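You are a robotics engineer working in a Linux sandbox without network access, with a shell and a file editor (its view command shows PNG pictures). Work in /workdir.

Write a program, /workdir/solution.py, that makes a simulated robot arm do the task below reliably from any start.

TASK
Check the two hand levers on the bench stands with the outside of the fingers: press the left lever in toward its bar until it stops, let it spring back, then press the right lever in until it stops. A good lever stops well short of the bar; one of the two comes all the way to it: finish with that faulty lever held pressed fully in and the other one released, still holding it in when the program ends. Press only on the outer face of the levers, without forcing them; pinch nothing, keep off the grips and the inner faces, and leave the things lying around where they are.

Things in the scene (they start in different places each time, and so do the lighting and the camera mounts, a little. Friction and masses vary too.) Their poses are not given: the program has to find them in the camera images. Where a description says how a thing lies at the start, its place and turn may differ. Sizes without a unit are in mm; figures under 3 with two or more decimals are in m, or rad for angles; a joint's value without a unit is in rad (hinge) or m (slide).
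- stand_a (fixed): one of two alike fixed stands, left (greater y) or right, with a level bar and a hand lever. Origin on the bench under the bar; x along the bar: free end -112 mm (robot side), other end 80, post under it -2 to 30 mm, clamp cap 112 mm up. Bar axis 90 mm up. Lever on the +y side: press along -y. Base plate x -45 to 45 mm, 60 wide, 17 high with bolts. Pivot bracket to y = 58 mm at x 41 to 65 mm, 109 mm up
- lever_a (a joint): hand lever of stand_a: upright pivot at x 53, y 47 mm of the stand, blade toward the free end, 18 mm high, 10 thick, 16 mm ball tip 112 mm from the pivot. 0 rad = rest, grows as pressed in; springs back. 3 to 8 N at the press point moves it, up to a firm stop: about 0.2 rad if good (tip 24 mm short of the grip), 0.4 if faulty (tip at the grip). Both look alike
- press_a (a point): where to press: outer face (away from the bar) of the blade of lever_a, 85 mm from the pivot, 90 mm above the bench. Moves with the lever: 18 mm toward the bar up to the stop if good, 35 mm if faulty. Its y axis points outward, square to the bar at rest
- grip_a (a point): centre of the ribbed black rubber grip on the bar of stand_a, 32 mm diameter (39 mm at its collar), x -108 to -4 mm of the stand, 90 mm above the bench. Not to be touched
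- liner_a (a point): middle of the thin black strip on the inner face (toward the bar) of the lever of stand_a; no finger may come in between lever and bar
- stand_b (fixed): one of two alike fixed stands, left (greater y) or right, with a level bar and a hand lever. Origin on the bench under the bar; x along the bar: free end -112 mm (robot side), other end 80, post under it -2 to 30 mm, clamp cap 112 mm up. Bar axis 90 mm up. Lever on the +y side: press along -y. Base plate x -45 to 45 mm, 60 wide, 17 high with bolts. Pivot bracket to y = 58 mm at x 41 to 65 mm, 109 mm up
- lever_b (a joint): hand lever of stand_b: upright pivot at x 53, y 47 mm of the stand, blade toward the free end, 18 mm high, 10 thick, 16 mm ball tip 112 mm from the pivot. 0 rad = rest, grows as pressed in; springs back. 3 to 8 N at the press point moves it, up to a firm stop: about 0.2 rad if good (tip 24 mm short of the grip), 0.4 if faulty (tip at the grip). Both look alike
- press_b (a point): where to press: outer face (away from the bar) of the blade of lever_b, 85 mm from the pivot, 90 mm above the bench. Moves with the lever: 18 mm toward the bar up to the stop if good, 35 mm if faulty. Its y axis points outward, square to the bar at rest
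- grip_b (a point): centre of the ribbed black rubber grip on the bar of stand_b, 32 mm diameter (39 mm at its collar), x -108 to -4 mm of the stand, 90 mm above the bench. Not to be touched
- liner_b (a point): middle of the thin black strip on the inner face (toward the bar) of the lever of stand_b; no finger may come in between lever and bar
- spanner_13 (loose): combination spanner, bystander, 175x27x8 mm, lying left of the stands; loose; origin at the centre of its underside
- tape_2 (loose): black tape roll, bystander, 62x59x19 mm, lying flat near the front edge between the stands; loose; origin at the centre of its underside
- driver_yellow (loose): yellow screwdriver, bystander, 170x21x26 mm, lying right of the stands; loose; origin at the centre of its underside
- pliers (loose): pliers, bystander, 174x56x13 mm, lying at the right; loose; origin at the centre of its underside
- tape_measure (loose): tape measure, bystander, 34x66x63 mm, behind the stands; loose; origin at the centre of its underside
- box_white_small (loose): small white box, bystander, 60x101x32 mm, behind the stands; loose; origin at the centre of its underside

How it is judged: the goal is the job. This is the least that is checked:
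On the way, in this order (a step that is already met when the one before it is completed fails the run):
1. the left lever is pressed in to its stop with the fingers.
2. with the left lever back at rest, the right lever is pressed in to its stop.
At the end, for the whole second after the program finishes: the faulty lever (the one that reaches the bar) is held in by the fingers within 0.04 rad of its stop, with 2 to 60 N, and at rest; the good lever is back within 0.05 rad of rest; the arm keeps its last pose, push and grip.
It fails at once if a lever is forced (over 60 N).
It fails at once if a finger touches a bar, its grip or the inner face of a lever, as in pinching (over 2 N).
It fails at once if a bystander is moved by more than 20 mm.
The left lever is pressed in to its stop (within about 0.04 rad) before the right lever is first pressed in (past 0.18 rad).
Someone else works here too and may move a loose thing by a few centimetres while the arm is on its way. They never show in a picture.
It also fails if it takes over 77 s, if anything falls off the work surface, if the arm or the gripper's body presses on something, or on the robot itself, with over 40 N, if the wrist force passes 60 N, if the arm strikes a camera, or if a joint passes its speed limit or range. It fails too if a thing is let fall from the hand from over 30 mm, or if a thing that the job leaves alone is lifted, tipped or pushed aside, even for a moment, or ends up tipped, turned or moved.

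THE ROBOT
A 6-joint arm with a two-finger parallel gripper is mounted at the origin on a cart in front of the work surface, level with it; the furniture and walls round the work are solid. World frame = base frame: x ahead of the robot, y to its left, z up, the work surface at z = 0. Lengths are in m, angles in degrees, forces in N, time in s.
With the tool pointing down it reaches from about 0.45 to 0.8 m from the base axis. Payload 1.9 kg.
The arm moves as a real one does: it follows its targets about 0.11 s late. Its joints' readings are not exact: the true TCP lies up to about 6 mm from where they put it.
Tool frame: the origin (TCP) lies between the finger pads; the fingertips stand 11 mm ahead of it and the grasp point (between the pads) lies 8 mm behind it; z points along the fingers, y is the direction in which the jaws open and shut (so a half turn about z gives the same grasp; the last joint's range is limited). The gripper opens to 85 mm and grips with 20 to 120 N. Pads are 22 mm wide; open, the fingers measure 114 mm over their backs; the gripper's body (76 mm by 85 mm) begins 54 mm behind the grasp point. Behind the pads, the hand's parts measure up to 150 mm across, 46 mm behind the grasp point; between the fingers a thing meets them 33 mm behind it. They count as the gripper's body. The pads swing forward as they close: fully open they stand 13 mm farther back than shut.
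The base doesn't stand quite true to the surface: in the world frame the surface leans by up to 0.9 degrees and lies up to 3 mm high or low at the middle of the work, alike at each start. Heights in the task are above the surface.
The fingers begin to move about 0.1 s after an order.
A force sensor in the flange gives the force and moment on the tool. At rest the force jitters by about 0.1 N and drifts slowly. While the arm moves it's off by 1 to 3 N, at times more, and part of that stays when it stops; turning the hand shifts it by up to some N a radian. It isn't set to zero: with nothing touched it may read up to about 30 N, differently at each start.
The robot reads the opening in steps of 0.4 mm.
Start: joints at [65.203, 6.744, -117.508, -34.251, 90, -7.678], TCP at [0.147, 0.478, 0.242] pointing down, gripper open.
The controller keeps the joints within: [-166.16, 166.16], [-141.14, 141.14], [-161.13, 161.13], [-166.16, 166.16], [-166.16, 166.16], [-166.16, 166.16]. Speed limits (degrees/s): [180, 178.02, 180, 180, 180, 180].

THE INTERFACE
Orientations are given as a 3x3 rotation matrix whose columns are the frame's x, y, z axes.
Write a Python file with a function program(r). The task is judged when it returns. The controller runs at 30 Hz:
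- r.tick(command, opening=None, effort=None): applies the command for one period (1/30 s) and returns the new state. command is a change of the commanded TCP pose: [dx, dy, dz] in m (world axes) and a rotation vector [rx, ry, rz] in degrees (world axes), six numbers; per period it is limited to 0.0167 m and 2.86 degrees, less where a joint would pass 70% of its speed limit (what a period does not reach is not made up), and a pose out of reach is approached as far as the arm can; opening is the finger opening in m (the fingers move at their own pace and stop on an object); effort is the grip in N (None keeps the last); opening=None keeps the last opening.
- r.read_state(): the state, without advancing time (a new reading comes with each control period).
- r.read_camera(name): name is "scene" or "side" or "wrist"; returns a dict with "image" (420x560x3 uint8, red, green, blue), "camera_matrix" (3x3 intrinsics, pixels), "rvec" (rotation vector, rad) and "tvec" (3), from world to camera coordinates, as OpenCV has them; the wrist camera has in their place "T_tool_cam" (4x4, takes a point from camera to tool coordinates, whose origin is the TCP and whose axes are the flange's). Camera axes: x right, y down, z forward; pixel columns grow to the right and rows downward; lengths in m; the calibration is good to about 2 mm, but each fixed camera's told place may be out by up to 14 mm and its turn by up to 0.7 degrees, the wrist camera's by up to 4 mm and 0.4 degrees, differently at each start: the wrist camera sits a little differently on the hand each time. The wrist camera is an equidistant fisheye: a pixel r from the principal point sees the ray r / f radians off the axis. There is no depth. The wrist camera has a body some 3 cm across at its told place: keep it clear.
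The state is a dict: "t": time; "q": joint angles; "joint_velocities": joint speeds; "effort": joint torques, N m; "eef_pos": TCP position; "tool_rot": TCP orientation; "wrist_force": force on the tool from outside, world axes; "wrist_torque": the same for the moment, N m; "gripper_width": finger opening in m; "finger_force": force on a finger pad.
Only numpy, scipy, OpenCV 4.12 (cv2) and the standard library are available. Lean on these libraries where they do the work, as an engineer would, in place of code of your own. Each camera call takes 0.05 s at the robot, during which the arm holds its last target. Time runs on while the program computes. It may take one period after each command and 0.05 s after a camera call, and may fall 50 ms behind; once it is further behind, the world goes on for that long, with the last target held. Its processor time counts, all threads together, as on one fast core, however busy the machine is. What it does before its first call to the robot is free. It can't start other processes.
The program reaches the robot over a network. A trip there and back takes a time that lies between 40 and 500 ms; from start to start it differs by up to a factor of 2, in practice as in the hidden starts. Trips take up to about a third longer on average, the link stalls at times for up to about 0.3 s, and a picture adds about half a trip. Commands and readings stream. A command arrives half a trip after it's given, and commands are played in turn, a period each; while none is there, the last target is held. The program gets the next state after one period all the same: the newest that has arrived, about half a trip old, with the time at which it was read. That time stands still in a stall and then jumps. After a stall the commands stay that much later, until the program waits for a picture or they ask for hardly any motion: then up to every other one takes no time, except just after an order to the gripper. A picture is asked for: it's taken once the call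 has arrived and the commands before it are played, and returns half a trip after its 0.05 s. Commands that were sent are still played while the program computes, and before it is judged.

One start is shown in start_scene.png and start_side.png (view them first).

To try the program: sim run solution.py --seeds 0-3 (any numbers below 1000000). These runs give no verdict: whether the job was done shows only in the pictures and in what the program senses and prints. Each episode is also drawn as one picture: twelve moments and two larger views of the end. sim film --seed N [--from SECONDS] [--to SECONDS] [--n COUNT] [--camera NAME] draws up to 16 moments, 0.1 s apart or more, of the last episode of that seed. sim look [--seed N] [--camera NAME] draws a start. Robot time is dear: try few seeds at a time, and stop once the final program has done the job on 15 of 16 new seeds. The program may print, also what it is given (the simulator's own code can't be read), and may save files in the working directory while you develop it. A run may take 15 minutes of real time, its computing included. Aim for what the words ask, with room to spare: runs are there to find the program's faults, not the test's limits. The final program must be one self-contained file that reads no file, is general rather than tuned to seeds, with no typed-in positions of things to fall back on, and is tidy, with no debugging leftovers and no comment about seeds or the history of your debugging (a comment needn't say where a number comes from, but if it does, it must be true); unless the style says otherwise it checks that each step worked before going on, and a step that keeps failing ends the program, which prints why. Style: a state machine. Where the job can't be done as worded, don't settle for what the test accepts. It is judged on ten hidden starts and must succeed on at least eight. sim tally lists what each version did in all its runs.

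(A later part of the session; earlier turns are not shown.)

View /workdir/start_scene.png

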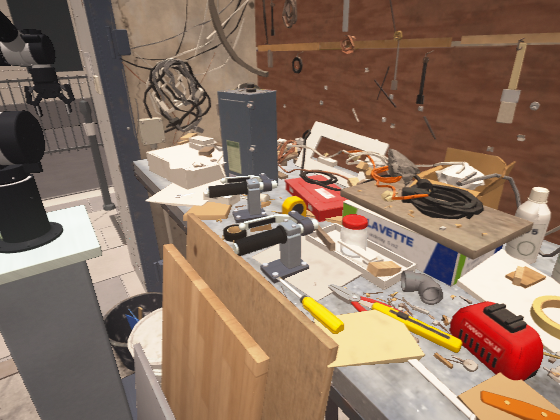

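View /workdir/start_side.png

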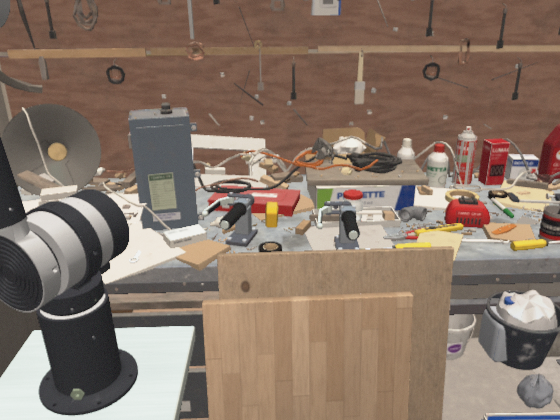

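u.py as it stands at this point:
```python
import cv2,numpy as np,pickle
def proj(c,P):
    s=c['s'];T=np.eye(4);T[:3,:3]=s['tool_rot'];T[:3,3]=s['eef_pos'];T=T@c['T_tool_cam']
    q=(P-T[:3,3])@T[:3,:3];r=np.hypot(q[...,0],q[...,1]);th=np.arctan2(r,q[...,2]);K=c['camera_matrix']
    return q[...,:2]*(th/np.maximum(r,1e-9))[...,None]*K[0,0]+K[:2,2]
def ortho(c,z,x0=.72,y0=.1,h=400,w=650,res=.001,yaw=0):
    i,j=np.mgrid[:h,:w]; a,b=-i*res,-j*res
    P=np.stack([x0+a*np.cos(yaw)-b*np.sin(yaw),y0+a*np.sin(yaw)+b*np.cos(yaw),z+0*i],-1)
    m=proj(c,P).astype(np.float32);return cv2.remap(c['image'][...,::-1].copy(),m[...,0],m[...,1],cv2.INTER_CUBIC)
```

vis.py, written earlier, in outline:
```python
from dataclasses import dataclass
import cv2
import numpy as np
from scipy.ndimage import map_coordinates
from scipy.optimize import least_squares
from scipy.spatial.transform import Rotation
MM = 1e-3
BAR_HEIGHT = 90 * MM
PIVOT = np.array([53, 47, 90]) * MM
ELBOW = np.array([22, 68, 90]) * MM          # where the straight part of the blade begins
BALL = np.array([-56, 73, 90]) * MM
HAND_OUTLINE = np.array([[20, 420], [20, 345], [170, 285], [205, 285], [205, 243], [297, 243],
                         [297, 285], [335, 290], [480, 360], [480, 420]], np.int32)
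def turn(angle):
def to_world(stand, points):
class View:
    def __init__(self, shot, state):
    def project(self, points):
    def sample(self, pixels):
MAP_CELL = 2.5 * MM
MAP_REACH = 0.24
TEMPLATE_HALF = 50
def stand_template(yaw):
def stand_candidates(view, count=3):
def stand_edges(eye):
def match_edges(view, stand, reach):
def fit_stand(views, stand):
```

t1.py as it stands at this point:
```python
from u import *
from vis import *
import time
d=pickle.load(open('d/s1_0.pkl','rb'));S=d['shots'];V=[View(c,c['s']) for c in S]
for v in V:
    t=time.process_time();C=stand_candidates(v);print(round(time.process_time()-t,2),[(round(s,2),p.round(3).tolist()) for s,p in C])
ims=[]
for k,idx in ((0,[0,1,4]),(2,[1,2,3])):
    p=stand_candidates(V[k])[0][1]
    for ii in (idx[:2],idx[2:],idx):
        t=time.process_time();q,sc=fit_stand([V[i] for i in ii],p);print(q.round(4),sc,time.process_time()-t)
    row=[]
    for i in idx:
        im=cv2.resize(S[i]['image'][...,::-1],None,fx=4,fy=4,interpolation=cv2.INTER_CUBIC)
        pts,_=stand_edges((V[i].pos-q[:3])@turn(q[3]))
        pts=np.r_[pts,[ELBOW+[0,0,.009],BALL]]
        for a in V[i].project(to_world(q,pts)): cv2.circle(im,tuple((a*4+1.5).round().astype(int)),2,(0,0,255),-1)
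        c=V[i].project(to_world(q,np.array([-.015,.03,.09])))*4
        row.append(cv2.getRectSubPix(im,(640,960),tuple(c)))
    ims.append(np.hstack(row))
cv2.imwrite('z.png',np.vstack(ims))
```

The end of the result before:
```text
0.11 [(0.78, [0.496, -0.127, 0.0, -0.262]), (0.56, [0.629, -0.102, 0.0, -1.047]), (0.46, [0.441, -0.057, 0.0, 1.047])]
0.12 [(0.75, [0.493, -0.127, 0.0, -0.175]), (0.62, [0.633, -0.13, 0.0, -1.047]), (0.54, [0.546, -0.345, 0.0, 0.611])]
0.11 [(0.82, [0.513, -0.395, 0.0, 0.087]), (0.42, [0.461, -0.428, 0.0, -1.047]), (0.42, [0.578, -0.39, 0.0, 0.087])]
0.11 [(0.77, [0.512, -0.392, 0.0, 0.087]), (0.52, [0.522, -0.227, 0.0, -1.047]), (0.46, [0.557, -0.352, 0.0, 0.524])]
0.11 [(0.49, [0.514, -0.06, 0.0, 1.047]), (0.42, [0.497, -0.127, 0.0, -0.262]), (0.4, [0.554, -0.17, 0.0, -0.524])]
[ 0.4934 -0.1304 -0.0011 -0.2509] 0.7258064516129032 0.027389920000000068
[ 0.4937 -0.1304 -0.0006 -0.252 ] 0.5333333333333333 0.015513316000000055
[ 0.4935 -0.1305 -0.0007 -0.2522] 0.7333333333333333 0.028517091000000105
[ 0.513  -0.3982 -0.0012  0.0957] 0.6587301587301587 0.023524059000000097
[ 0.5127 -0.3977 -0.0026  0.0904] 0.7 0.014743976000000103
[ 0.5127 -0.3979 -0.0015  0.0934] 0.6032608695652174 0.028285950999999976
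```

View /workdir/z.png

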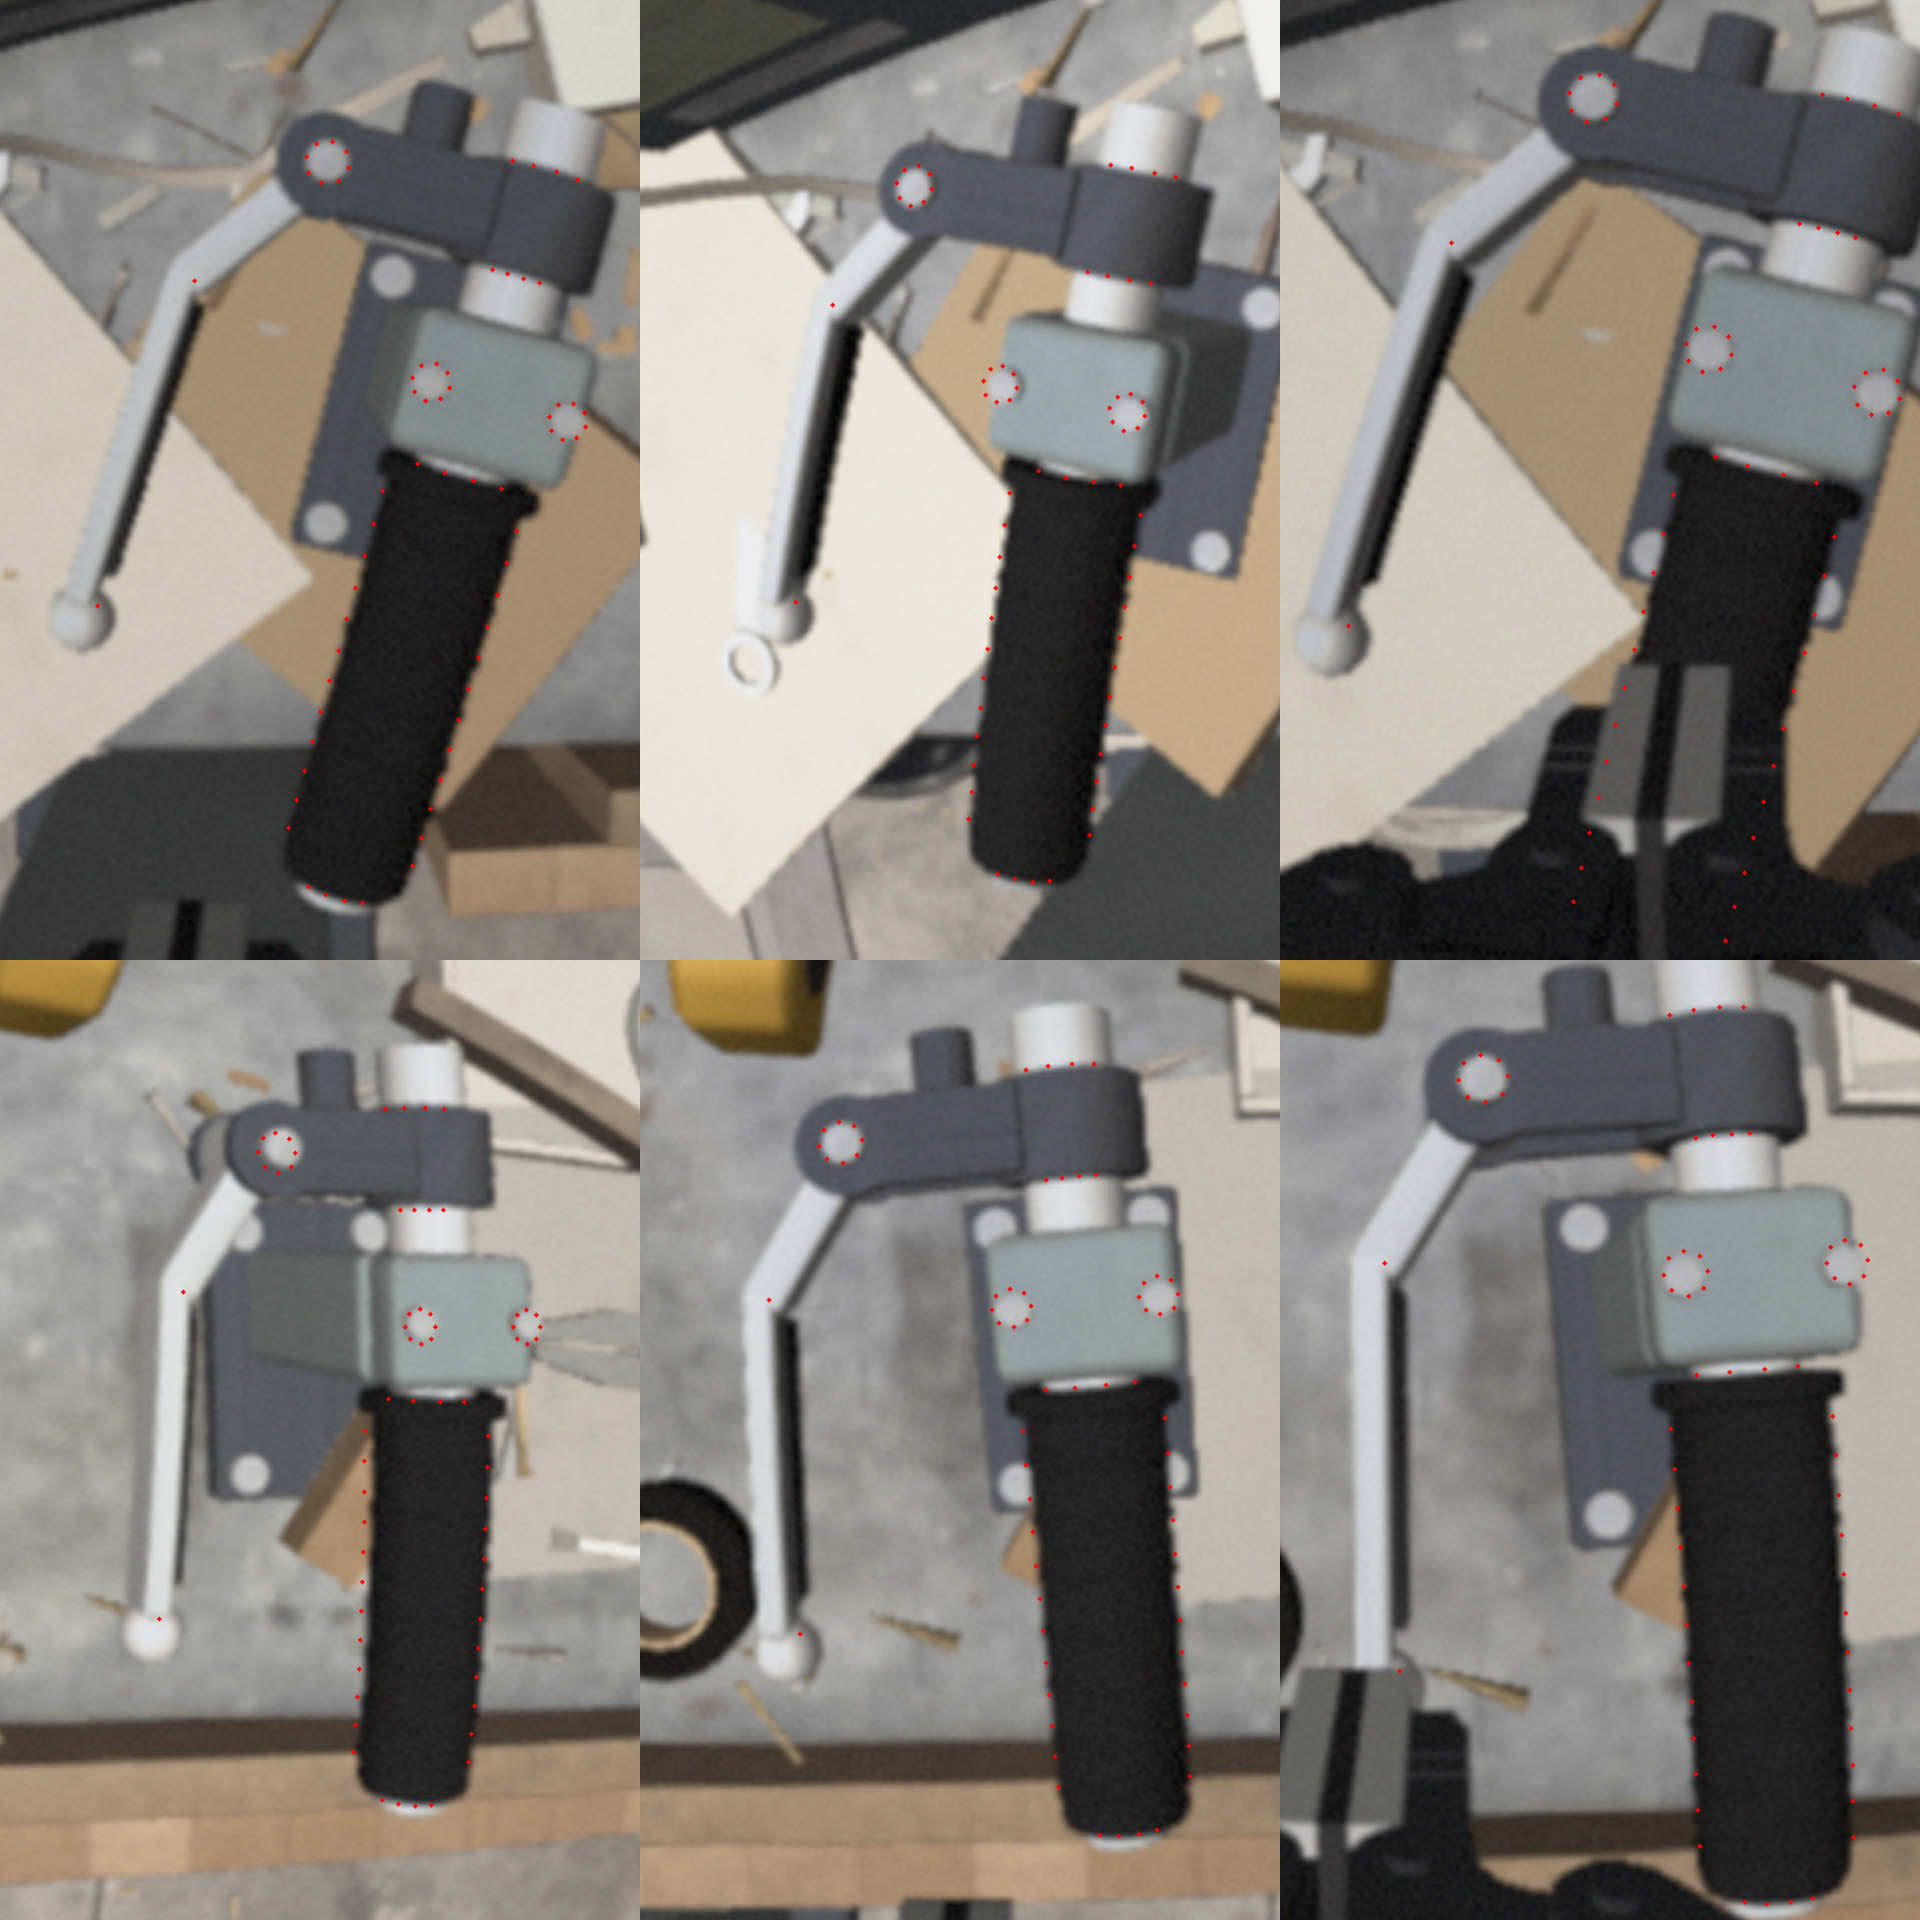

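```bash
cd /workdir; cat > t2.py <<'E'
from u import *
from vis import *
d=pickle.load(open('d/s1_0.pkl','rb'));S=d['shots'];V=[View(c,c['s']) for c in S]
ims=[]
for k,idx in ((0,[0,1,4]),(2,[1,2,3])):
    q,sc=fit_stand([V[i] for i in idx],stand_candidates(V[k])[0][1])
    for i,z in ((idx[0] if k==0 else 3,.099),(idx[2] if k==0 else 2,.099),(idx[0] if k==0 else 2,.09)):
        a,b=np.mgrid[:900,:300];P=np.dstack([.07-a/6e3,.09-b/6e3,z+0*a]);m=V[i].project(to_world(q,P)).astype(np.float32)
        im=cv2.remap(S[i]['image'][...,::-1].copy(),m[...,0],m[...,1],cv2.INTER_CUBIC)
        for x in range(0,900,60):
            cv2.putText(im,str(70-x//6),(0,x),0,.4,(0,0,255))
            for y in range(0,300,60): cv2.drawMarker(im,(y,x),(0,0,255),0,6)
        ims.append(im)
cv2.imwrite('z.png',np.hstack(ims))
cv2.imwrite('z2.png',cv2.resize(S[0]['image'][230:420,130:380,::-1],None,fx=5,fy=5,interpolation=cv2.INTER_CUBIC)*2)
c=S[0];c2=dict(c,s=dict(tool_rot=np.eye(3),eef_pos=np.zeros(3)))
print(proj(c2,np.array([[.011,0,.011],[.011,.007,.011],[.011,0,-.0265],[.011,.015,-.01]])))
E
python3 t2.py
```

View /workdir/z.png

View /workdir/z2.png

```text
[[257.55413161 249.47308115]
 [272.05546142 249.52797781]
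 [251.94702154 291.51715785]
 [290.12097533 270.66786714]]
```

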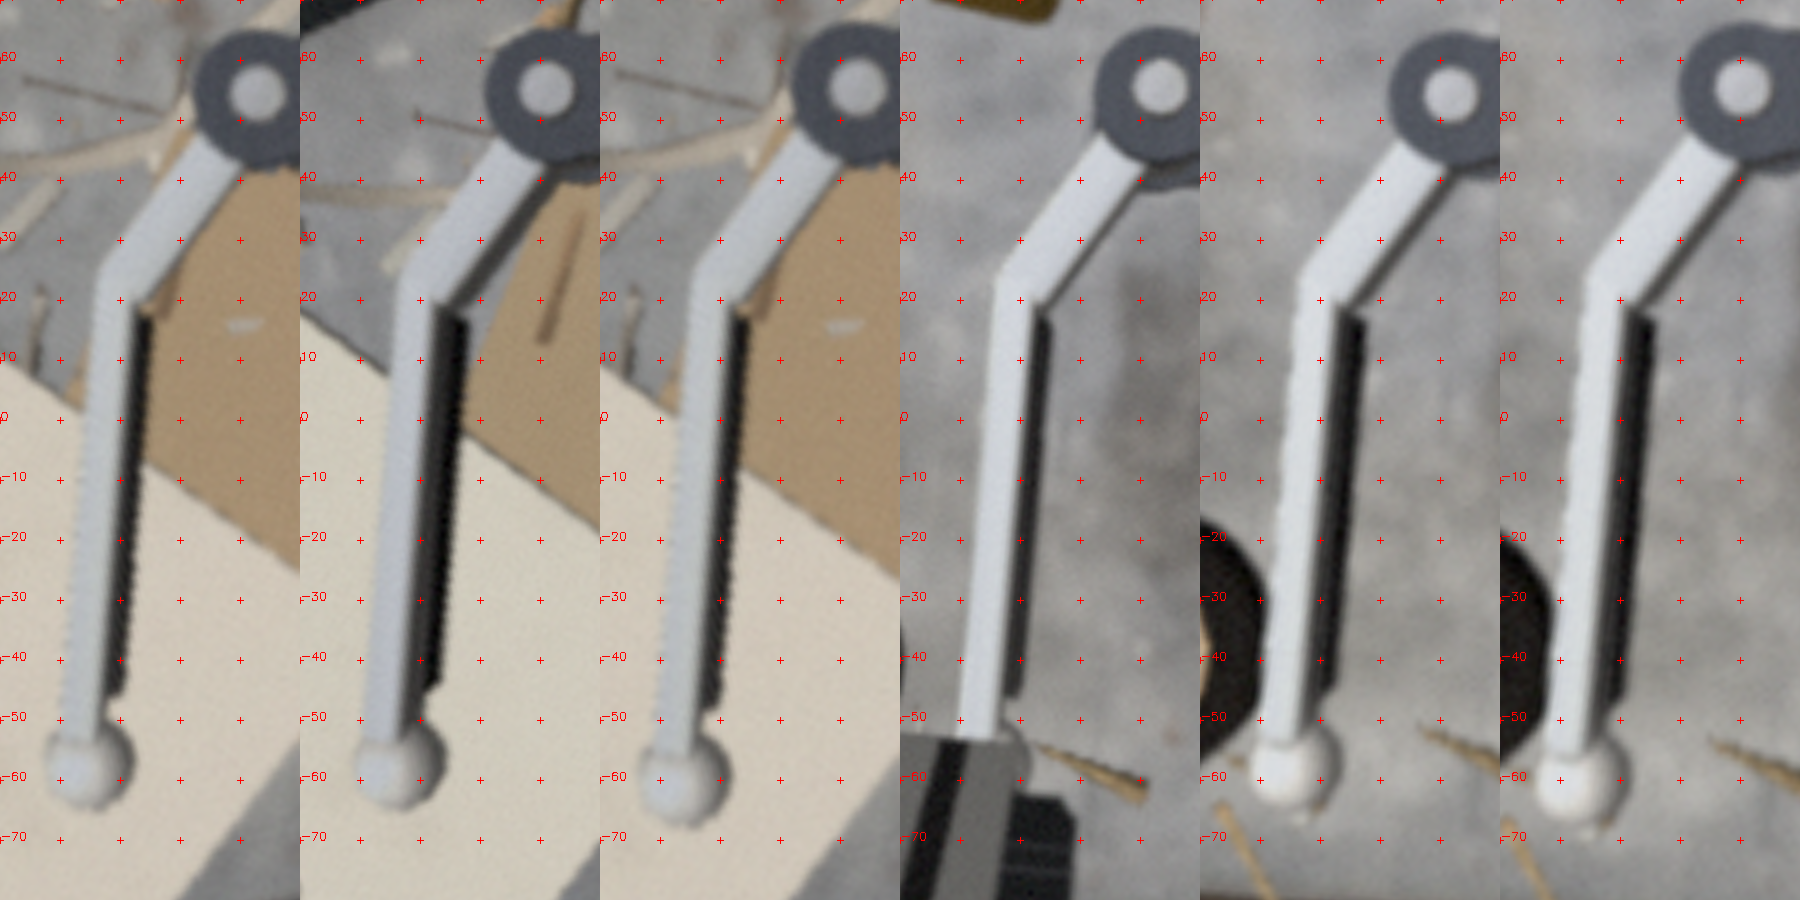

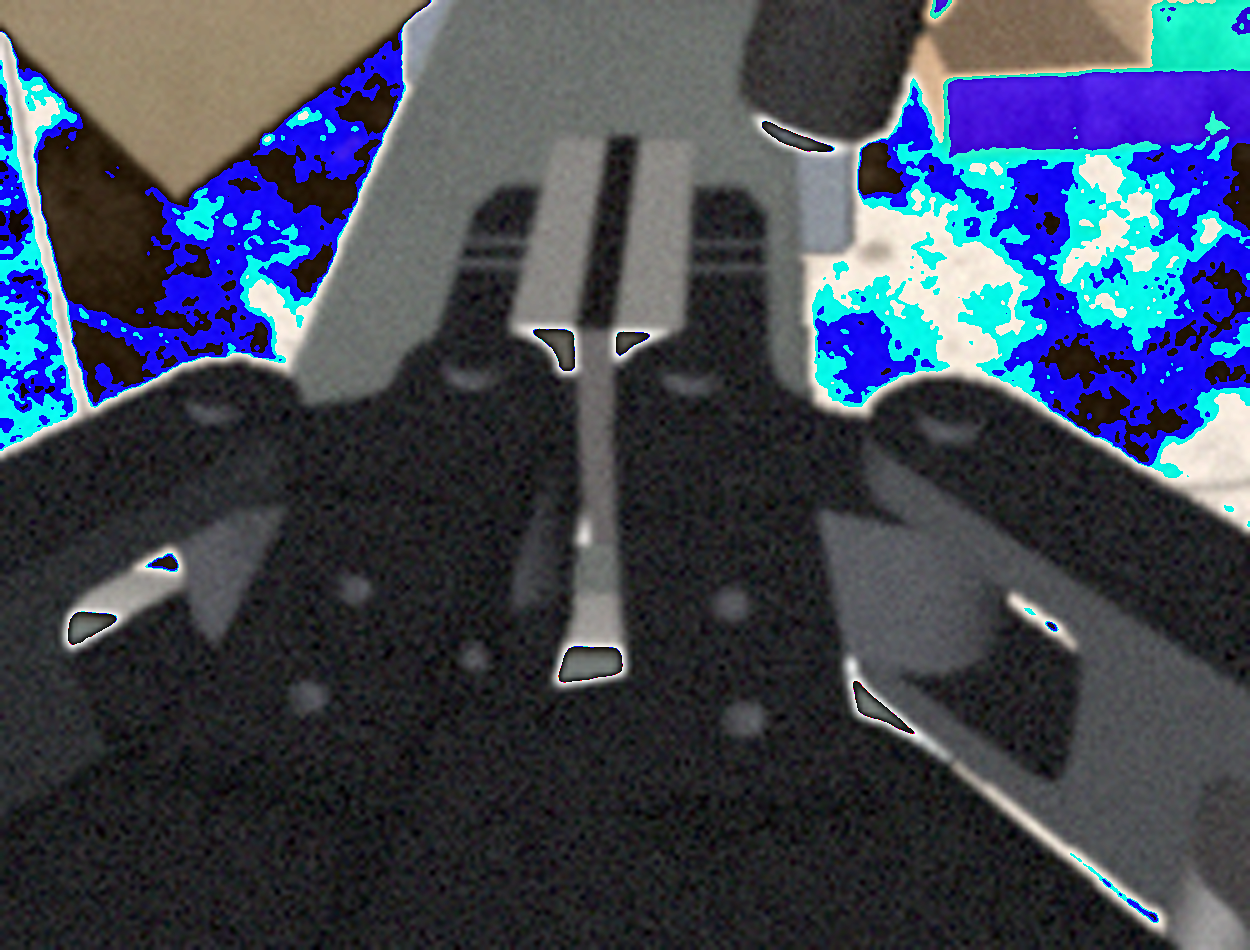

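```bash
cd /workdir; cat > p2_tail.py <<'E'

import pickle, os
PRESS_POINT=np.array([-27,78,90])*MM
def hand_down(heading,tilt):
    return Rotation.from_euler("ZYX",[heading,-tilt,np.pi]).as_matrix()
def press_pose(stand,angle,gap=0,lift=0):
    rot=hand_down(np.radians(-5),np.radians(10))
    tcp=PRESS_POINT+rot@np.array([0,-(.014+gap),.007])
    return to_world(stand,PIVOT+turn(angle)@(tcp-PIVOT))+[0,0,lift], turn(stand[3]+angle)@rot
def program(r):
    s=r.read_state(); cur=[s['eef_pos'].copy(),s['tool_rot'].copy()]
    log=[]; tag=['']
    def step(p,R):
        s=r.tick(np.r_[p-cur[0],Rotation.from_matrix(R@cur[1].T).as_rotvec(degrees=True)],opening=0.0,effort=100);cur[:]=p,R
        log.append(dict(s,cmd=p,tag=tag[0]));return s
    def move(p,R,T,arc=False):
        p0,R0=cur; p=np.array(p); n=int(T*30); rv=Rotation.from_matrix(R@R0.T).as_rotvec()
        for i in range(1,n+1):
            u=(1-np.cos(np.pi*i/n))/2; q=p0+(p-p0)*u
            if arc:
                a=np.arctan2(p0[1],p0[0])*(1-u)+u*np.arctan2(p[1],p[0]); rr=np.hypot(*p0[:2])*(1-u)+u*np.hypot(*p[:2]); q[:2]=rr*np.cos(a),rr*np.sin(a)
            step(q,Rotation.from_rotvec(rv*u).as_matrix()@R0)
    shots=[]
    def shot():
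        for i in range(9): step(*cur)
        c=r.read_camera('wrist'); c['s']=step(*cur); shots.append(c); return View(c,c['s'])
    R=hand_down(0,np.radians(6));V=[]
    move([.44,-.08,.29],R,2.6,True); V.append(shot())
    move([.44,-.23,.29],R,.9); V.append(shot())
    move([.44,-.38,.29],R,.9); V.append(shot())
    C=sorted([fit_stand(V,p)+(s,) for v in V for s,p in stand_candidates(v)],key=lambda c:-c[1])
    for c in C: print(c[0].round(4),round(c[1],2),round(c[2],2))
    A=C[0][0];B=[c[0] for c in C if np.linalg.norm(c[0][:2]-A[:2])>.1][0]
    for k,st in enumerate(sorted([A,B],key=lambda s:-s[1])):
        tag[0]='go'
        move(*press_pose(st,0,.012,.07),1.8); shot()
        move(*press_pose(st,0,.012),1.0); shot()
        tag[0]=f'z{k}'
        f0=np.mean([step(*cur)['wrist_force'] for i in range(10)],0)
        tag[0]=f'p{k}'
        d=-.012
        while d<.042:
            d+=.003/30 if d>0.010 else .006/30
            s=step(*press_pose(st,max(d,0)/.085,max(-d,0)));log[-1].update(d=d,f=-(s['wrist_force']-f0)@s['tool_rot'][:,1],st=st)
            if np.linalg.norm(s['wrist_force']-f0)>16:break
        for i in range(20):
            s=step(*cur);log[-1].update(d=d,f=-(s['wrist_force']-f0)@s['tool_rot'][:,1],st=st)
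        shot();print(d,s['q'].round())
        while d>-.012:
            d-=.02/30
            s=step(*press_pose(st,max(d,0)/.085,max(-d,0)));log[-1].update(d=d,f=-(s['wrist_force']-f0)@s['tool_rot'][:,1],st=st)
        tag[0]='up'
        move(*press_pose(st,0,.012,.07),.8)
    k=len([f for f in os.listdir('d') if f.startswith('s2')])
    pickle.dump(dict(shots=shots,log=log),open(f'd/s2_{k}.pkl','wb'))
E
cat vis.py p2_tail.py > p2.py; sim run p2.py --seeds 2; cat > t3.py <<'E'
from p2 import *
import sys
d=pickle.load(open(sys.argv[1],'rb'))
im=[c['image'][...,::-1] for c in d['shots']]
cv2.imwrite('z.png',np.vstack([np.hstack(im[i:i+3]) for i in (0,3,6)]))
for tag in ('p0','p1'):
    L=[l for l in d['log'] if l['tag']==tag and 'd' in l]
    for l in L[::6]:
        print(tag,'t %.2f d %.1f lag %.2f f %.1f'%(l['t'],l['d']*1e3,(l['cmd']-l['eef_pos'])@l['tool_rot'][:,1]*1e3,l['f']),(l['tool_rot'].T@(l['wrist_force']-L[0]['wrist_force'])).round(1),round(l['gripper_width']*1e3,1))
E
python3 t3.py d/s2_0.pkl
```

View /workdir/z.png

```text
seed 2: ran (46.38 s, 0.55 s of it while the program computed)
  peaks (forces smoothed over 0.04 s; joint_speed as a share of its limit): {'wrist_N': 28.91, 'joint_speed': 0.29}
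  printed:
    [ 0.4933 -0.1306 -0.0021 -0.254 ] 0.69 0.81
    [ 0.4933 -0.1307 -0.002  -0.2556] 0.66 0.75
    [ 0.5134 -0.3986 -0.0014  0.0928] 0.6 0.82
    [ 5.418e-01 -3.419e-01  6.000e-04  7.089e-01] 0.2 0.54
    [ 0.5821 -0.3964 -0.0023  0.0466] 0.19 0.4
    [ 0.4315 -0.1402 -0.003  -1.0619] 0.15 0.58
    [ 5.1990e-01 -4.6100e-02 -7.0000e-04  1.0252e+00] 0.15 0.47
    [ 0.4487 -0.4276 -0.0092 -1.0203] 0.13 0.39
    [ 0.4314 -0.0602 -0.0015  1.1669] 0.11 0.51
    0.023499999999999924 [ -15.   38. -140.  -98.   92.  -12.]
    0.03830000000000008 [ -46.   39. -115.  -67.  100.  -72.]
seed 2 drawn, picture: /workdir/pics/film_3_2.png
1 run
p0 t 10.84 d -11.8 lag 0.52 f -0.1 [0. 0. 0.] 0.0
p0 t 11.03 d -10.6 lag 1.71 f -0.2 [0.2 0.  0.1] 0.0
p0 t 11.24 d -9.4 lag 2.95 f -0.2 [-0.   0.1 -0.2] 0.0
p0 t 11.44 d -8.2 lag 2.93 f -0.1 [ 0.1 -0.  -0. ] 0.0
p0 t 11.64 d -7.0 lag 1.75 f 0.5 [-0.3 -0.6  0.3] 0.0
p0 t 11.83 d -5.8 lag 1.29 f 0.1 [ 0.3 -0.2 -0.1] 0.0
p0 t 12.04 d -4.6 lag 1.35 f 0.2 [ 0.1 -0.3  0.1] 0.0
p0 t 12.24 d -3.4 lag 1.42 f 0.4 [ 0.4 -0.5  0.4] 0.0
p0 t 12.43 d -2.2 lag 1.53 f 0.2 [ 0.1 -0.4 -0. ] 0.0
p0 t 12.64 d -1.0 lag 1.51 f 0.0 [-0.1 -0.1 -0.2] 0.0
p0 t 12.83 d 0.2 lag 1.54 f 0.6 [-0.1 -0.7 -0.1] 0.0
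p0 t 13.04 d 1.4 lag 1.49 f 0.4 [-0.  -0.5  0.1] 0.0
p0 t 13.24 d 2.6 lag 1.87 f 2.8 [ 1.3 -2.9  1.8] -0.0
p0 t 13.44 d 3.8 lag 1.67 f 2.9 [ 1.3 -3.   1.5] -0.0
p0 t 13.64 d 5.0 lag 1.58 f 3.2 [ 1.5 -3.3  1.2] -0.0
p0 t 13.84 d 6.2 lag 1.52 f 3.1 [ 1.4 -3.2  1.3] -0.0
p0 t 14.04 d 7.4 lag 1.52 f 3.4 [ 1.  -3.5  1. ] -0.0
p0 t 14.22 d 8.6 lag 1.63 f 3.4 [ 1.  -3.5  0.7] -0.0
p0 t 14.44 d 9.8 lag 1.52 f 3.5 [ 1.2 -3.6 -0.3] -0.0
p0 t 14.64 d 10.5 lag 1.02 f 4.2 [ 0.8 -4.3 -1.1] -0.0
p0 t 14.84 d 11.1 lag 0.88 f 3.7 [ 0.7 -3.8 -1.4] -0.0
p0 t 15.03 d 11.7 lag 0.89 f 3.4 [ 1.2 -3.5 -0.3] -0.0
p0 t 15.24 d 12.3 lag 0.84 f 3.7 [ 0.9 -3.8 -0.3] -0.0
p0 t 15.44 d 12.9 lag 0.86 f 3.9 [ 1.5 -4.  -0.4] -0.0
p0 t 15.64 d 13.5 lag 0.86 f 3.7 [ 1.3 -3.8 -0.5] -0.0
p0 t 15.83 d 14.1 lag 0.87 f 3.8 [ 1.3 -3.9 -0.3] -0.0
p0 t 16.04 d 14.7 lag 0.87 f 3.6 [ 1.2 -3.8 -0.3] -0.0
p0 t 16.24 d 15.3 lag 0.83 f 3.6 [ 1.7 -3.7 -0. ] -0.0
p0 t 16.43 d 15.9 lag 0.88 f 3.7 [ 1.5 -3.8  0.3] -0.0
p0 t 16.64 d 16.5 lag 0.87 f 3.7 [ 1.5 -3.8  0.3] -0.0
p0 t 16.79 d 17.1 lag 1.00 f 3.5 [ 1.4 -3.6  0.4] -0.0
p0 t 17.04 d 17.7 lag 0.97 f 3.6 [ 1.5 -3.7  0.4] -0.0
p0 t 17.24 d 18.3 lag 1.19 f 3.8 [ 1.2 -4.   0.5] -0.0
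p0 t 17.44 d 18.9 lag 1.16 f 3.7 [ 1.  -3.8  1. ] -0.0
p0 t 17.64 d 19.5 lag 1.14 f 3.6 [ 1.1 -3.8  0.5] -0.0
p0 t 17.84 d 20.1 lag 1.14 f 4.1 [ 1.2 -4.2  0.4] -0.0
p0 t 18.04 d 20.7 lag 1.24 f 4.3 [ 1.4 -4.4  0.7] -0.0
p0 t 18.24 d 21.3 lag 1.71 f 7.0 [ 3.3 -7.2  1.5] -0.0
p0 t 18.44 d 21.9 lag 2.22 f 8.8 [ 4.3 -8.9  2.1] -0.0
p0 t 18.63 d 22.5 lag 2.73 f 10.5 [  5.3 -10.6   3.4] -0.0
p0 t 18.84 d 23.1 lag 3.25 f 12.4 [  6.8 -12.5   4.3] -0.0
p0 t 18.97 d 23.5 lag 3.56 f 13.8 [  7.4 -13.9   4.7] -0.0
p0 t 19.24 d 23.5 lag 3.49 f 15.5 [  8.8 -15.7   5.3] -0.0
p0 t 19.44 d 23.5 lag 3.47 f 16.0 [  9.4 -16.1   6. ] -0.0
p0 t 19.64 d 23.5 lag 3.49 f 16.3 [  9.2 -16.4   6. ] -0.0
p0 t 20.41 d 19.5 lag -0.28 f 16.1 [  9.6 -16.2   6.1] -0.0
p0 t 20.61 d 15.5 lag -3.84 f 8.7 [ 5.3 -8.8  4.5] -0.0
p0 t 20.81 d 11.5 lag -5.77 f 4.5 [-4.  -4.6  2.1] -0.0
p0 t 21.00 d 7.5 lag -5.26 f 4.3 [-3.8 -4.4  0.9] -0.0
p0 t 21.21 d 3.5 lag -4.56 f 4.1 [-4.5 -4.2 -0.8] -0.0
p0 t 21.39 d -0.5 lag -4.90 f 3.7 [-3.6 -3.8  0.3] -0.0
p0 t 21.61 d -4.5 lag -4.81 f 2.8 [-3.1 -2.9  0.5] -0.0
p0 t 21.81 d -8.5 lag -5.10 f -0.8 [-0.   0.7  0.4] 0.0
p0 t 22.00 d -12.5 lag -4.61 f -0.7 [0.5 0.6 0.2] 0.0
p1 t 27.18 d -11.8 lag 0.41 f 0.1 [0. 0. 0.] 0.0
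p1 t 27.38 d -10.6 lag 1.66 f 0.1 [-0.2  0.   0.3] 0.0
p1 t 27.58 d -9.4 lag 2.22 f -0.0 [-0.   0.2  0.5] 0.0
p1 t 27.79 d -8.2 lag 1.68 f 0.3 [ 0.3 -0.2  0.2] 0.0
p1 t 27.98 d -7.0 lag 1.41 f 0.7 [ 0.3 -0.6  0.4] 0.0
p1 t 28.19 d -5.8 lag 1.53 f 0.7 [ 0.2 -0.5  0.4] 0.0
p1 t 28.36 d -4.6 lag 1.68 f 0.7 [ 0.1 -0.5  0.2] 0.0
p1 t 28.58 d -3.4 lag 1.71 f 0.6 [ 0.4 -0.5  0.4] 0.0
p1 t 28.79 d -2.2 lag 1.88 f 0.8 [ 0.4 -0.7  0.1] 0.0
p1 t 28.98 d -1.0 lag 1.90 f 1.0 [ 0.3 -0.8  0.1] 0.0
p1 t 29.19 d 0.2 lag 1.80 f 0.4 [ 0.2 -0.2  0.2] 0.0
p1 t 29.39 d 1.4 lag 1.82 f 0.5 [ 0.1 -0.4  0.4] 0.0
p1 t 29.58 d 2.6 lag 2.23 f 3.7 [-0.1 -3.6 -2.3] -0.0
p1 t 29.79 d 3.8 lag 2.23 f 3.3 [ 0.8 -3.2 -1.6] -0.0
p1 t 29.99 d 5.0 lag 2.20 f 2.7 [ 1.3 -2.6 -1.5] -0.0
p1 t 30.19 d 6.2 lag 2.19 f 3.3 [ 1.6 -3.1  0.7] -0.0
p1 t 30.38 d 7.4 lag 2.29 f 3.3 [ 0.8 -3.2  2.8] -0.0
p1 t 30.58 d 8.6 lag 2.10 f 3.9 [-0.2 -3.8  3. ] -0.0
p1 t 30.63 d 9.8 lag 2.88 f 4.1 [-1.5 -4.   2.7] -0.0
p1 t 30.99 d 10.5 lag 2.01 f 4.0 [-1.8 -3.9  2.9] -0.0
p1 t 31.18 d 11.1 lag 1.82 f 4.3 [-2.5 -4.2  2.4] -0.0
p1 t 31.39 d 11.7 lag 1.44 f 4.8 [-2.1 -4.7  2.5] -0.0
p1 t 31.59 d 12.3 lag 1.49 f 4.8 [-2.7 -4.7  2.7] -0.0
p1 t 31.78 d 12.9 lag 1.50 f 5.0 [-2.6 -4.9  2.1] -0.0
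p1 t 31.99 d 13.5 lag 1.48 f 5.1 [-2.5 -5.   2.4] -0.0
p1 t 32.19 d 14.1 lag 1.47 f 5.3 [-2.3 -5.2  2.5] -0.0
p1 t 32.39 d 14.7 lag 1.45 f 5.4 [-2.7 -5.3  2.3] -0.0
p1 t 32.59 d 15.3 lag 1.47 f 4.9 [-3.  -4.8  1.9] -0.0
p1 t 32.79 d 15.9 lag 1.43 f 5.1 [-2.5 -5.   2. ] -0.0
p1 t 32.98 d 16.5 lag 1.48 f 5.3 [-2.7 -5.2  1.8] -0.0
p1 t 33.19 d 17.1 lag 1.47 f 5.0 [-2.5 -4.9  2.1] -0.0
p1 t 33.38 d 17.7 lag 1.47 f 5.3 [-2.8 -5.2  2. ] -0.0
p1 t 33.59 d 18.3 lag 1.48 f 5.5 [-2.9 -5.4  2.1] -0.0
p1 t 33.79 d 18.9 lag 1.42 f 5.3 [-2.7 -5.2  1.6] -0.0
p1 t 33.98 d 19.5 lag 1.48 f 4.6 [-2.4 -4.5  1.9] -0.0
p1 t 34.19 d 20.1 lag 1.45 f 5.2 [-2.4 -5.2  1.9] -0.0
p1 t 34.39 d 20.7 lag 1.42 f 5.5 [-2.7 -5.4  2. ] -0.0
p1 t 34.59 d 21.3 lag 1.45 f 5.8 [-2.5 -5.7  2.1] -0.0
p1 t 34.79 d 21.9 lag 1.43 f 5.1 [-2.5 -5.   1.7] -0.0
p1 t 34.99 d 22.5 lag 1.45 f 5.8 [-2.8 -5.7  1.6] -0.0
p1 t 35.18 d 23.1 lag 1.44 f 5.6 [-2.7 -5.5  2.2] -0.0
p1 t 35.38 d 23.7 lag 1.43 f 5.4 [-2.4 -5.3  1.5] -0.0
p1 t 35.58 d 24.3 lag 1.47 f 5.4 [-2.7 -5.3  1.7] -0.0
p1 t 35.79 d 24.9 lag 1.39 f 5.5 [-2.1 -5.4  1.6] -0.0
p1 t 35.99 d 25.5 lag 1.41 f 5.5 [-1.9 -5.4  1.7] -0.0
p1 t 36.19 d 26.1 lag 1.41 f 5.8 [-2.3 -5.7  1.5] -0.0
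p1 t 36.38 d 26.7 lag 1.43 f 5.9 [-2.6 -5.8  1.8] -0.0
p1 t 36.59 d 27.3 lag 1.40 f 5.6 [-2.3 -5.5  1.6] -0.0
p1 t 36.79 d 27.9 lag 1.41 f 5.8 [-2.1 -5.7  1.7] -0.0
p1 t 36.98 d 28.5 lag 1.43 f 5.8 [-2.3 -5.7  1.6] -0.0
p1 t 37.19 d 29.1 lag 1.37 f 5.5 [-2.3 -5.4  1.5] -0.0
p1 t 37.39 d 29.7 lag 1.36 f 6.3 [-2.2 -6.2  1.4] -0.0
p1 t 37.58 d 30.3 lag 1.40 f 5.8 [-2.2 -5.7  1.4] -0.0
p1 t 37.59 d 30.9 lag 1.98 f 5.6 [-2.2 -5.5  1.3] -0.0
p1 t 37.99 d 31.5 lag 1.38 f 5.7 [-2.4 -5.6  1.1] -0.0
p1 t 38.19 d 32.1 lag 1.39 f 5.9 [-2.3 -5.9  1.7] -0.0
p1 t 38.39 d 32.7 lag 1.39 f 5.9 [-2.3 -5.8  1.5] -0.0
p1 t 38.58 d 33.3 lag 1.40 f 5.9 [-2.2 -5.8  1.2] -0.0
p1 t 38.79 d 33.9 lag 1.41 f 6.1 [-2.3 -6.   1.5] -0.0
p1 t 38.99 d 34.5 lag 1.39 f 6.0 [-2.3 -5.9  1.5] -0.0
p1 t 39.19 d 35.1 lag 1.40 f 6.2 [-2.2 -6.1  1.5] -0.0
p1 t 39.39 d 35.7 lag 1.37 f 6.2 [-2.4 -6.1  1.2] -0.0
p1 t 39.59 d 36.3 lag 1.41 f 5.8 [-2.5 -5.7  1.7] -0.0
p1 t 39.78 d 36.9 lag 1.41 f 5.9 [-2.1 -5.8  1.6] -0.0
p1 t 39.99 d 37.5 lag 1.61 f 9.9 [-2.8 -9.9 -1.3] -0.0
p1 t 40.19 d 38.1 lag 2.02 f 14.0 [ -3.5 -13.9  -4.2] -0.0
p1 t 40.38 d 38.3 lag 2.03 f 18.5 [ -4.  -18.4  -7.2] -0.0
p1 t 40.59 d 38.3 lag 1.84 f 23.3 [ -4.8 -23.3 -10.4] -0.0
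p1 t 40.79 d 38.3 lag 1.74 f 25.7 [ -4.9 -25.7 -12.2] -0.0
p1 t 41.55 d 37.0 lag 0.47 f 25.3 [ -5.1 -25.3 -12.2] -0.0
p1 t 41.75 d 33.0 lag -3.33 f 25.7 [ -2.4 -25.6  -7.6] -0.0
p1 t 41.95 d 29.0 lag -6.26 f 5.1 [ 0.5 -5.1  4. ] -0.0
p1 t 42.15 d 25.0 lag -6.28 f 4.3 [-0.5 -4.3  2. ] -0.0
p1 t 42.34 d 21.0 lag -5.65 f 4.9 [-3.1 -4.8 -0.3] -0.0
p1 t 42.55 d 17.0 lag -5.24 f 4.1 [-1.9 -4.   3. ] -0.0
p1 t 42.75 d 13.0 lag -5.24 f 5.4 [-3.9 -5.3 -1. ] -0.0
p1 t 42.94 d 9.0 lag -5.38 f 4.1 [-3.1 -4.  -1.1] -0.0
p1 t 43.15 d 5.0 lag -5.15 f 4.5 [-3.3 -4.4 -2.2] -0.0
p1 t 43.35 d 1.0 lag -5.10 f 4.0 [-3.3 -3.9 -0.7] -0.0
p1 t 43.54 d -3.0 lag -5.38 f 4.0 [-2.8 -3.9 -1.1] -0.0
p1 t 43.75 d -7.0 lag -5.40 f -0.0 [0.3 0.1 0.2] 0.0
p1 t 43.80 d -11.0 lag -8.13 f 0.6 [ 0.6 -0.4  0.5] 0.0
```

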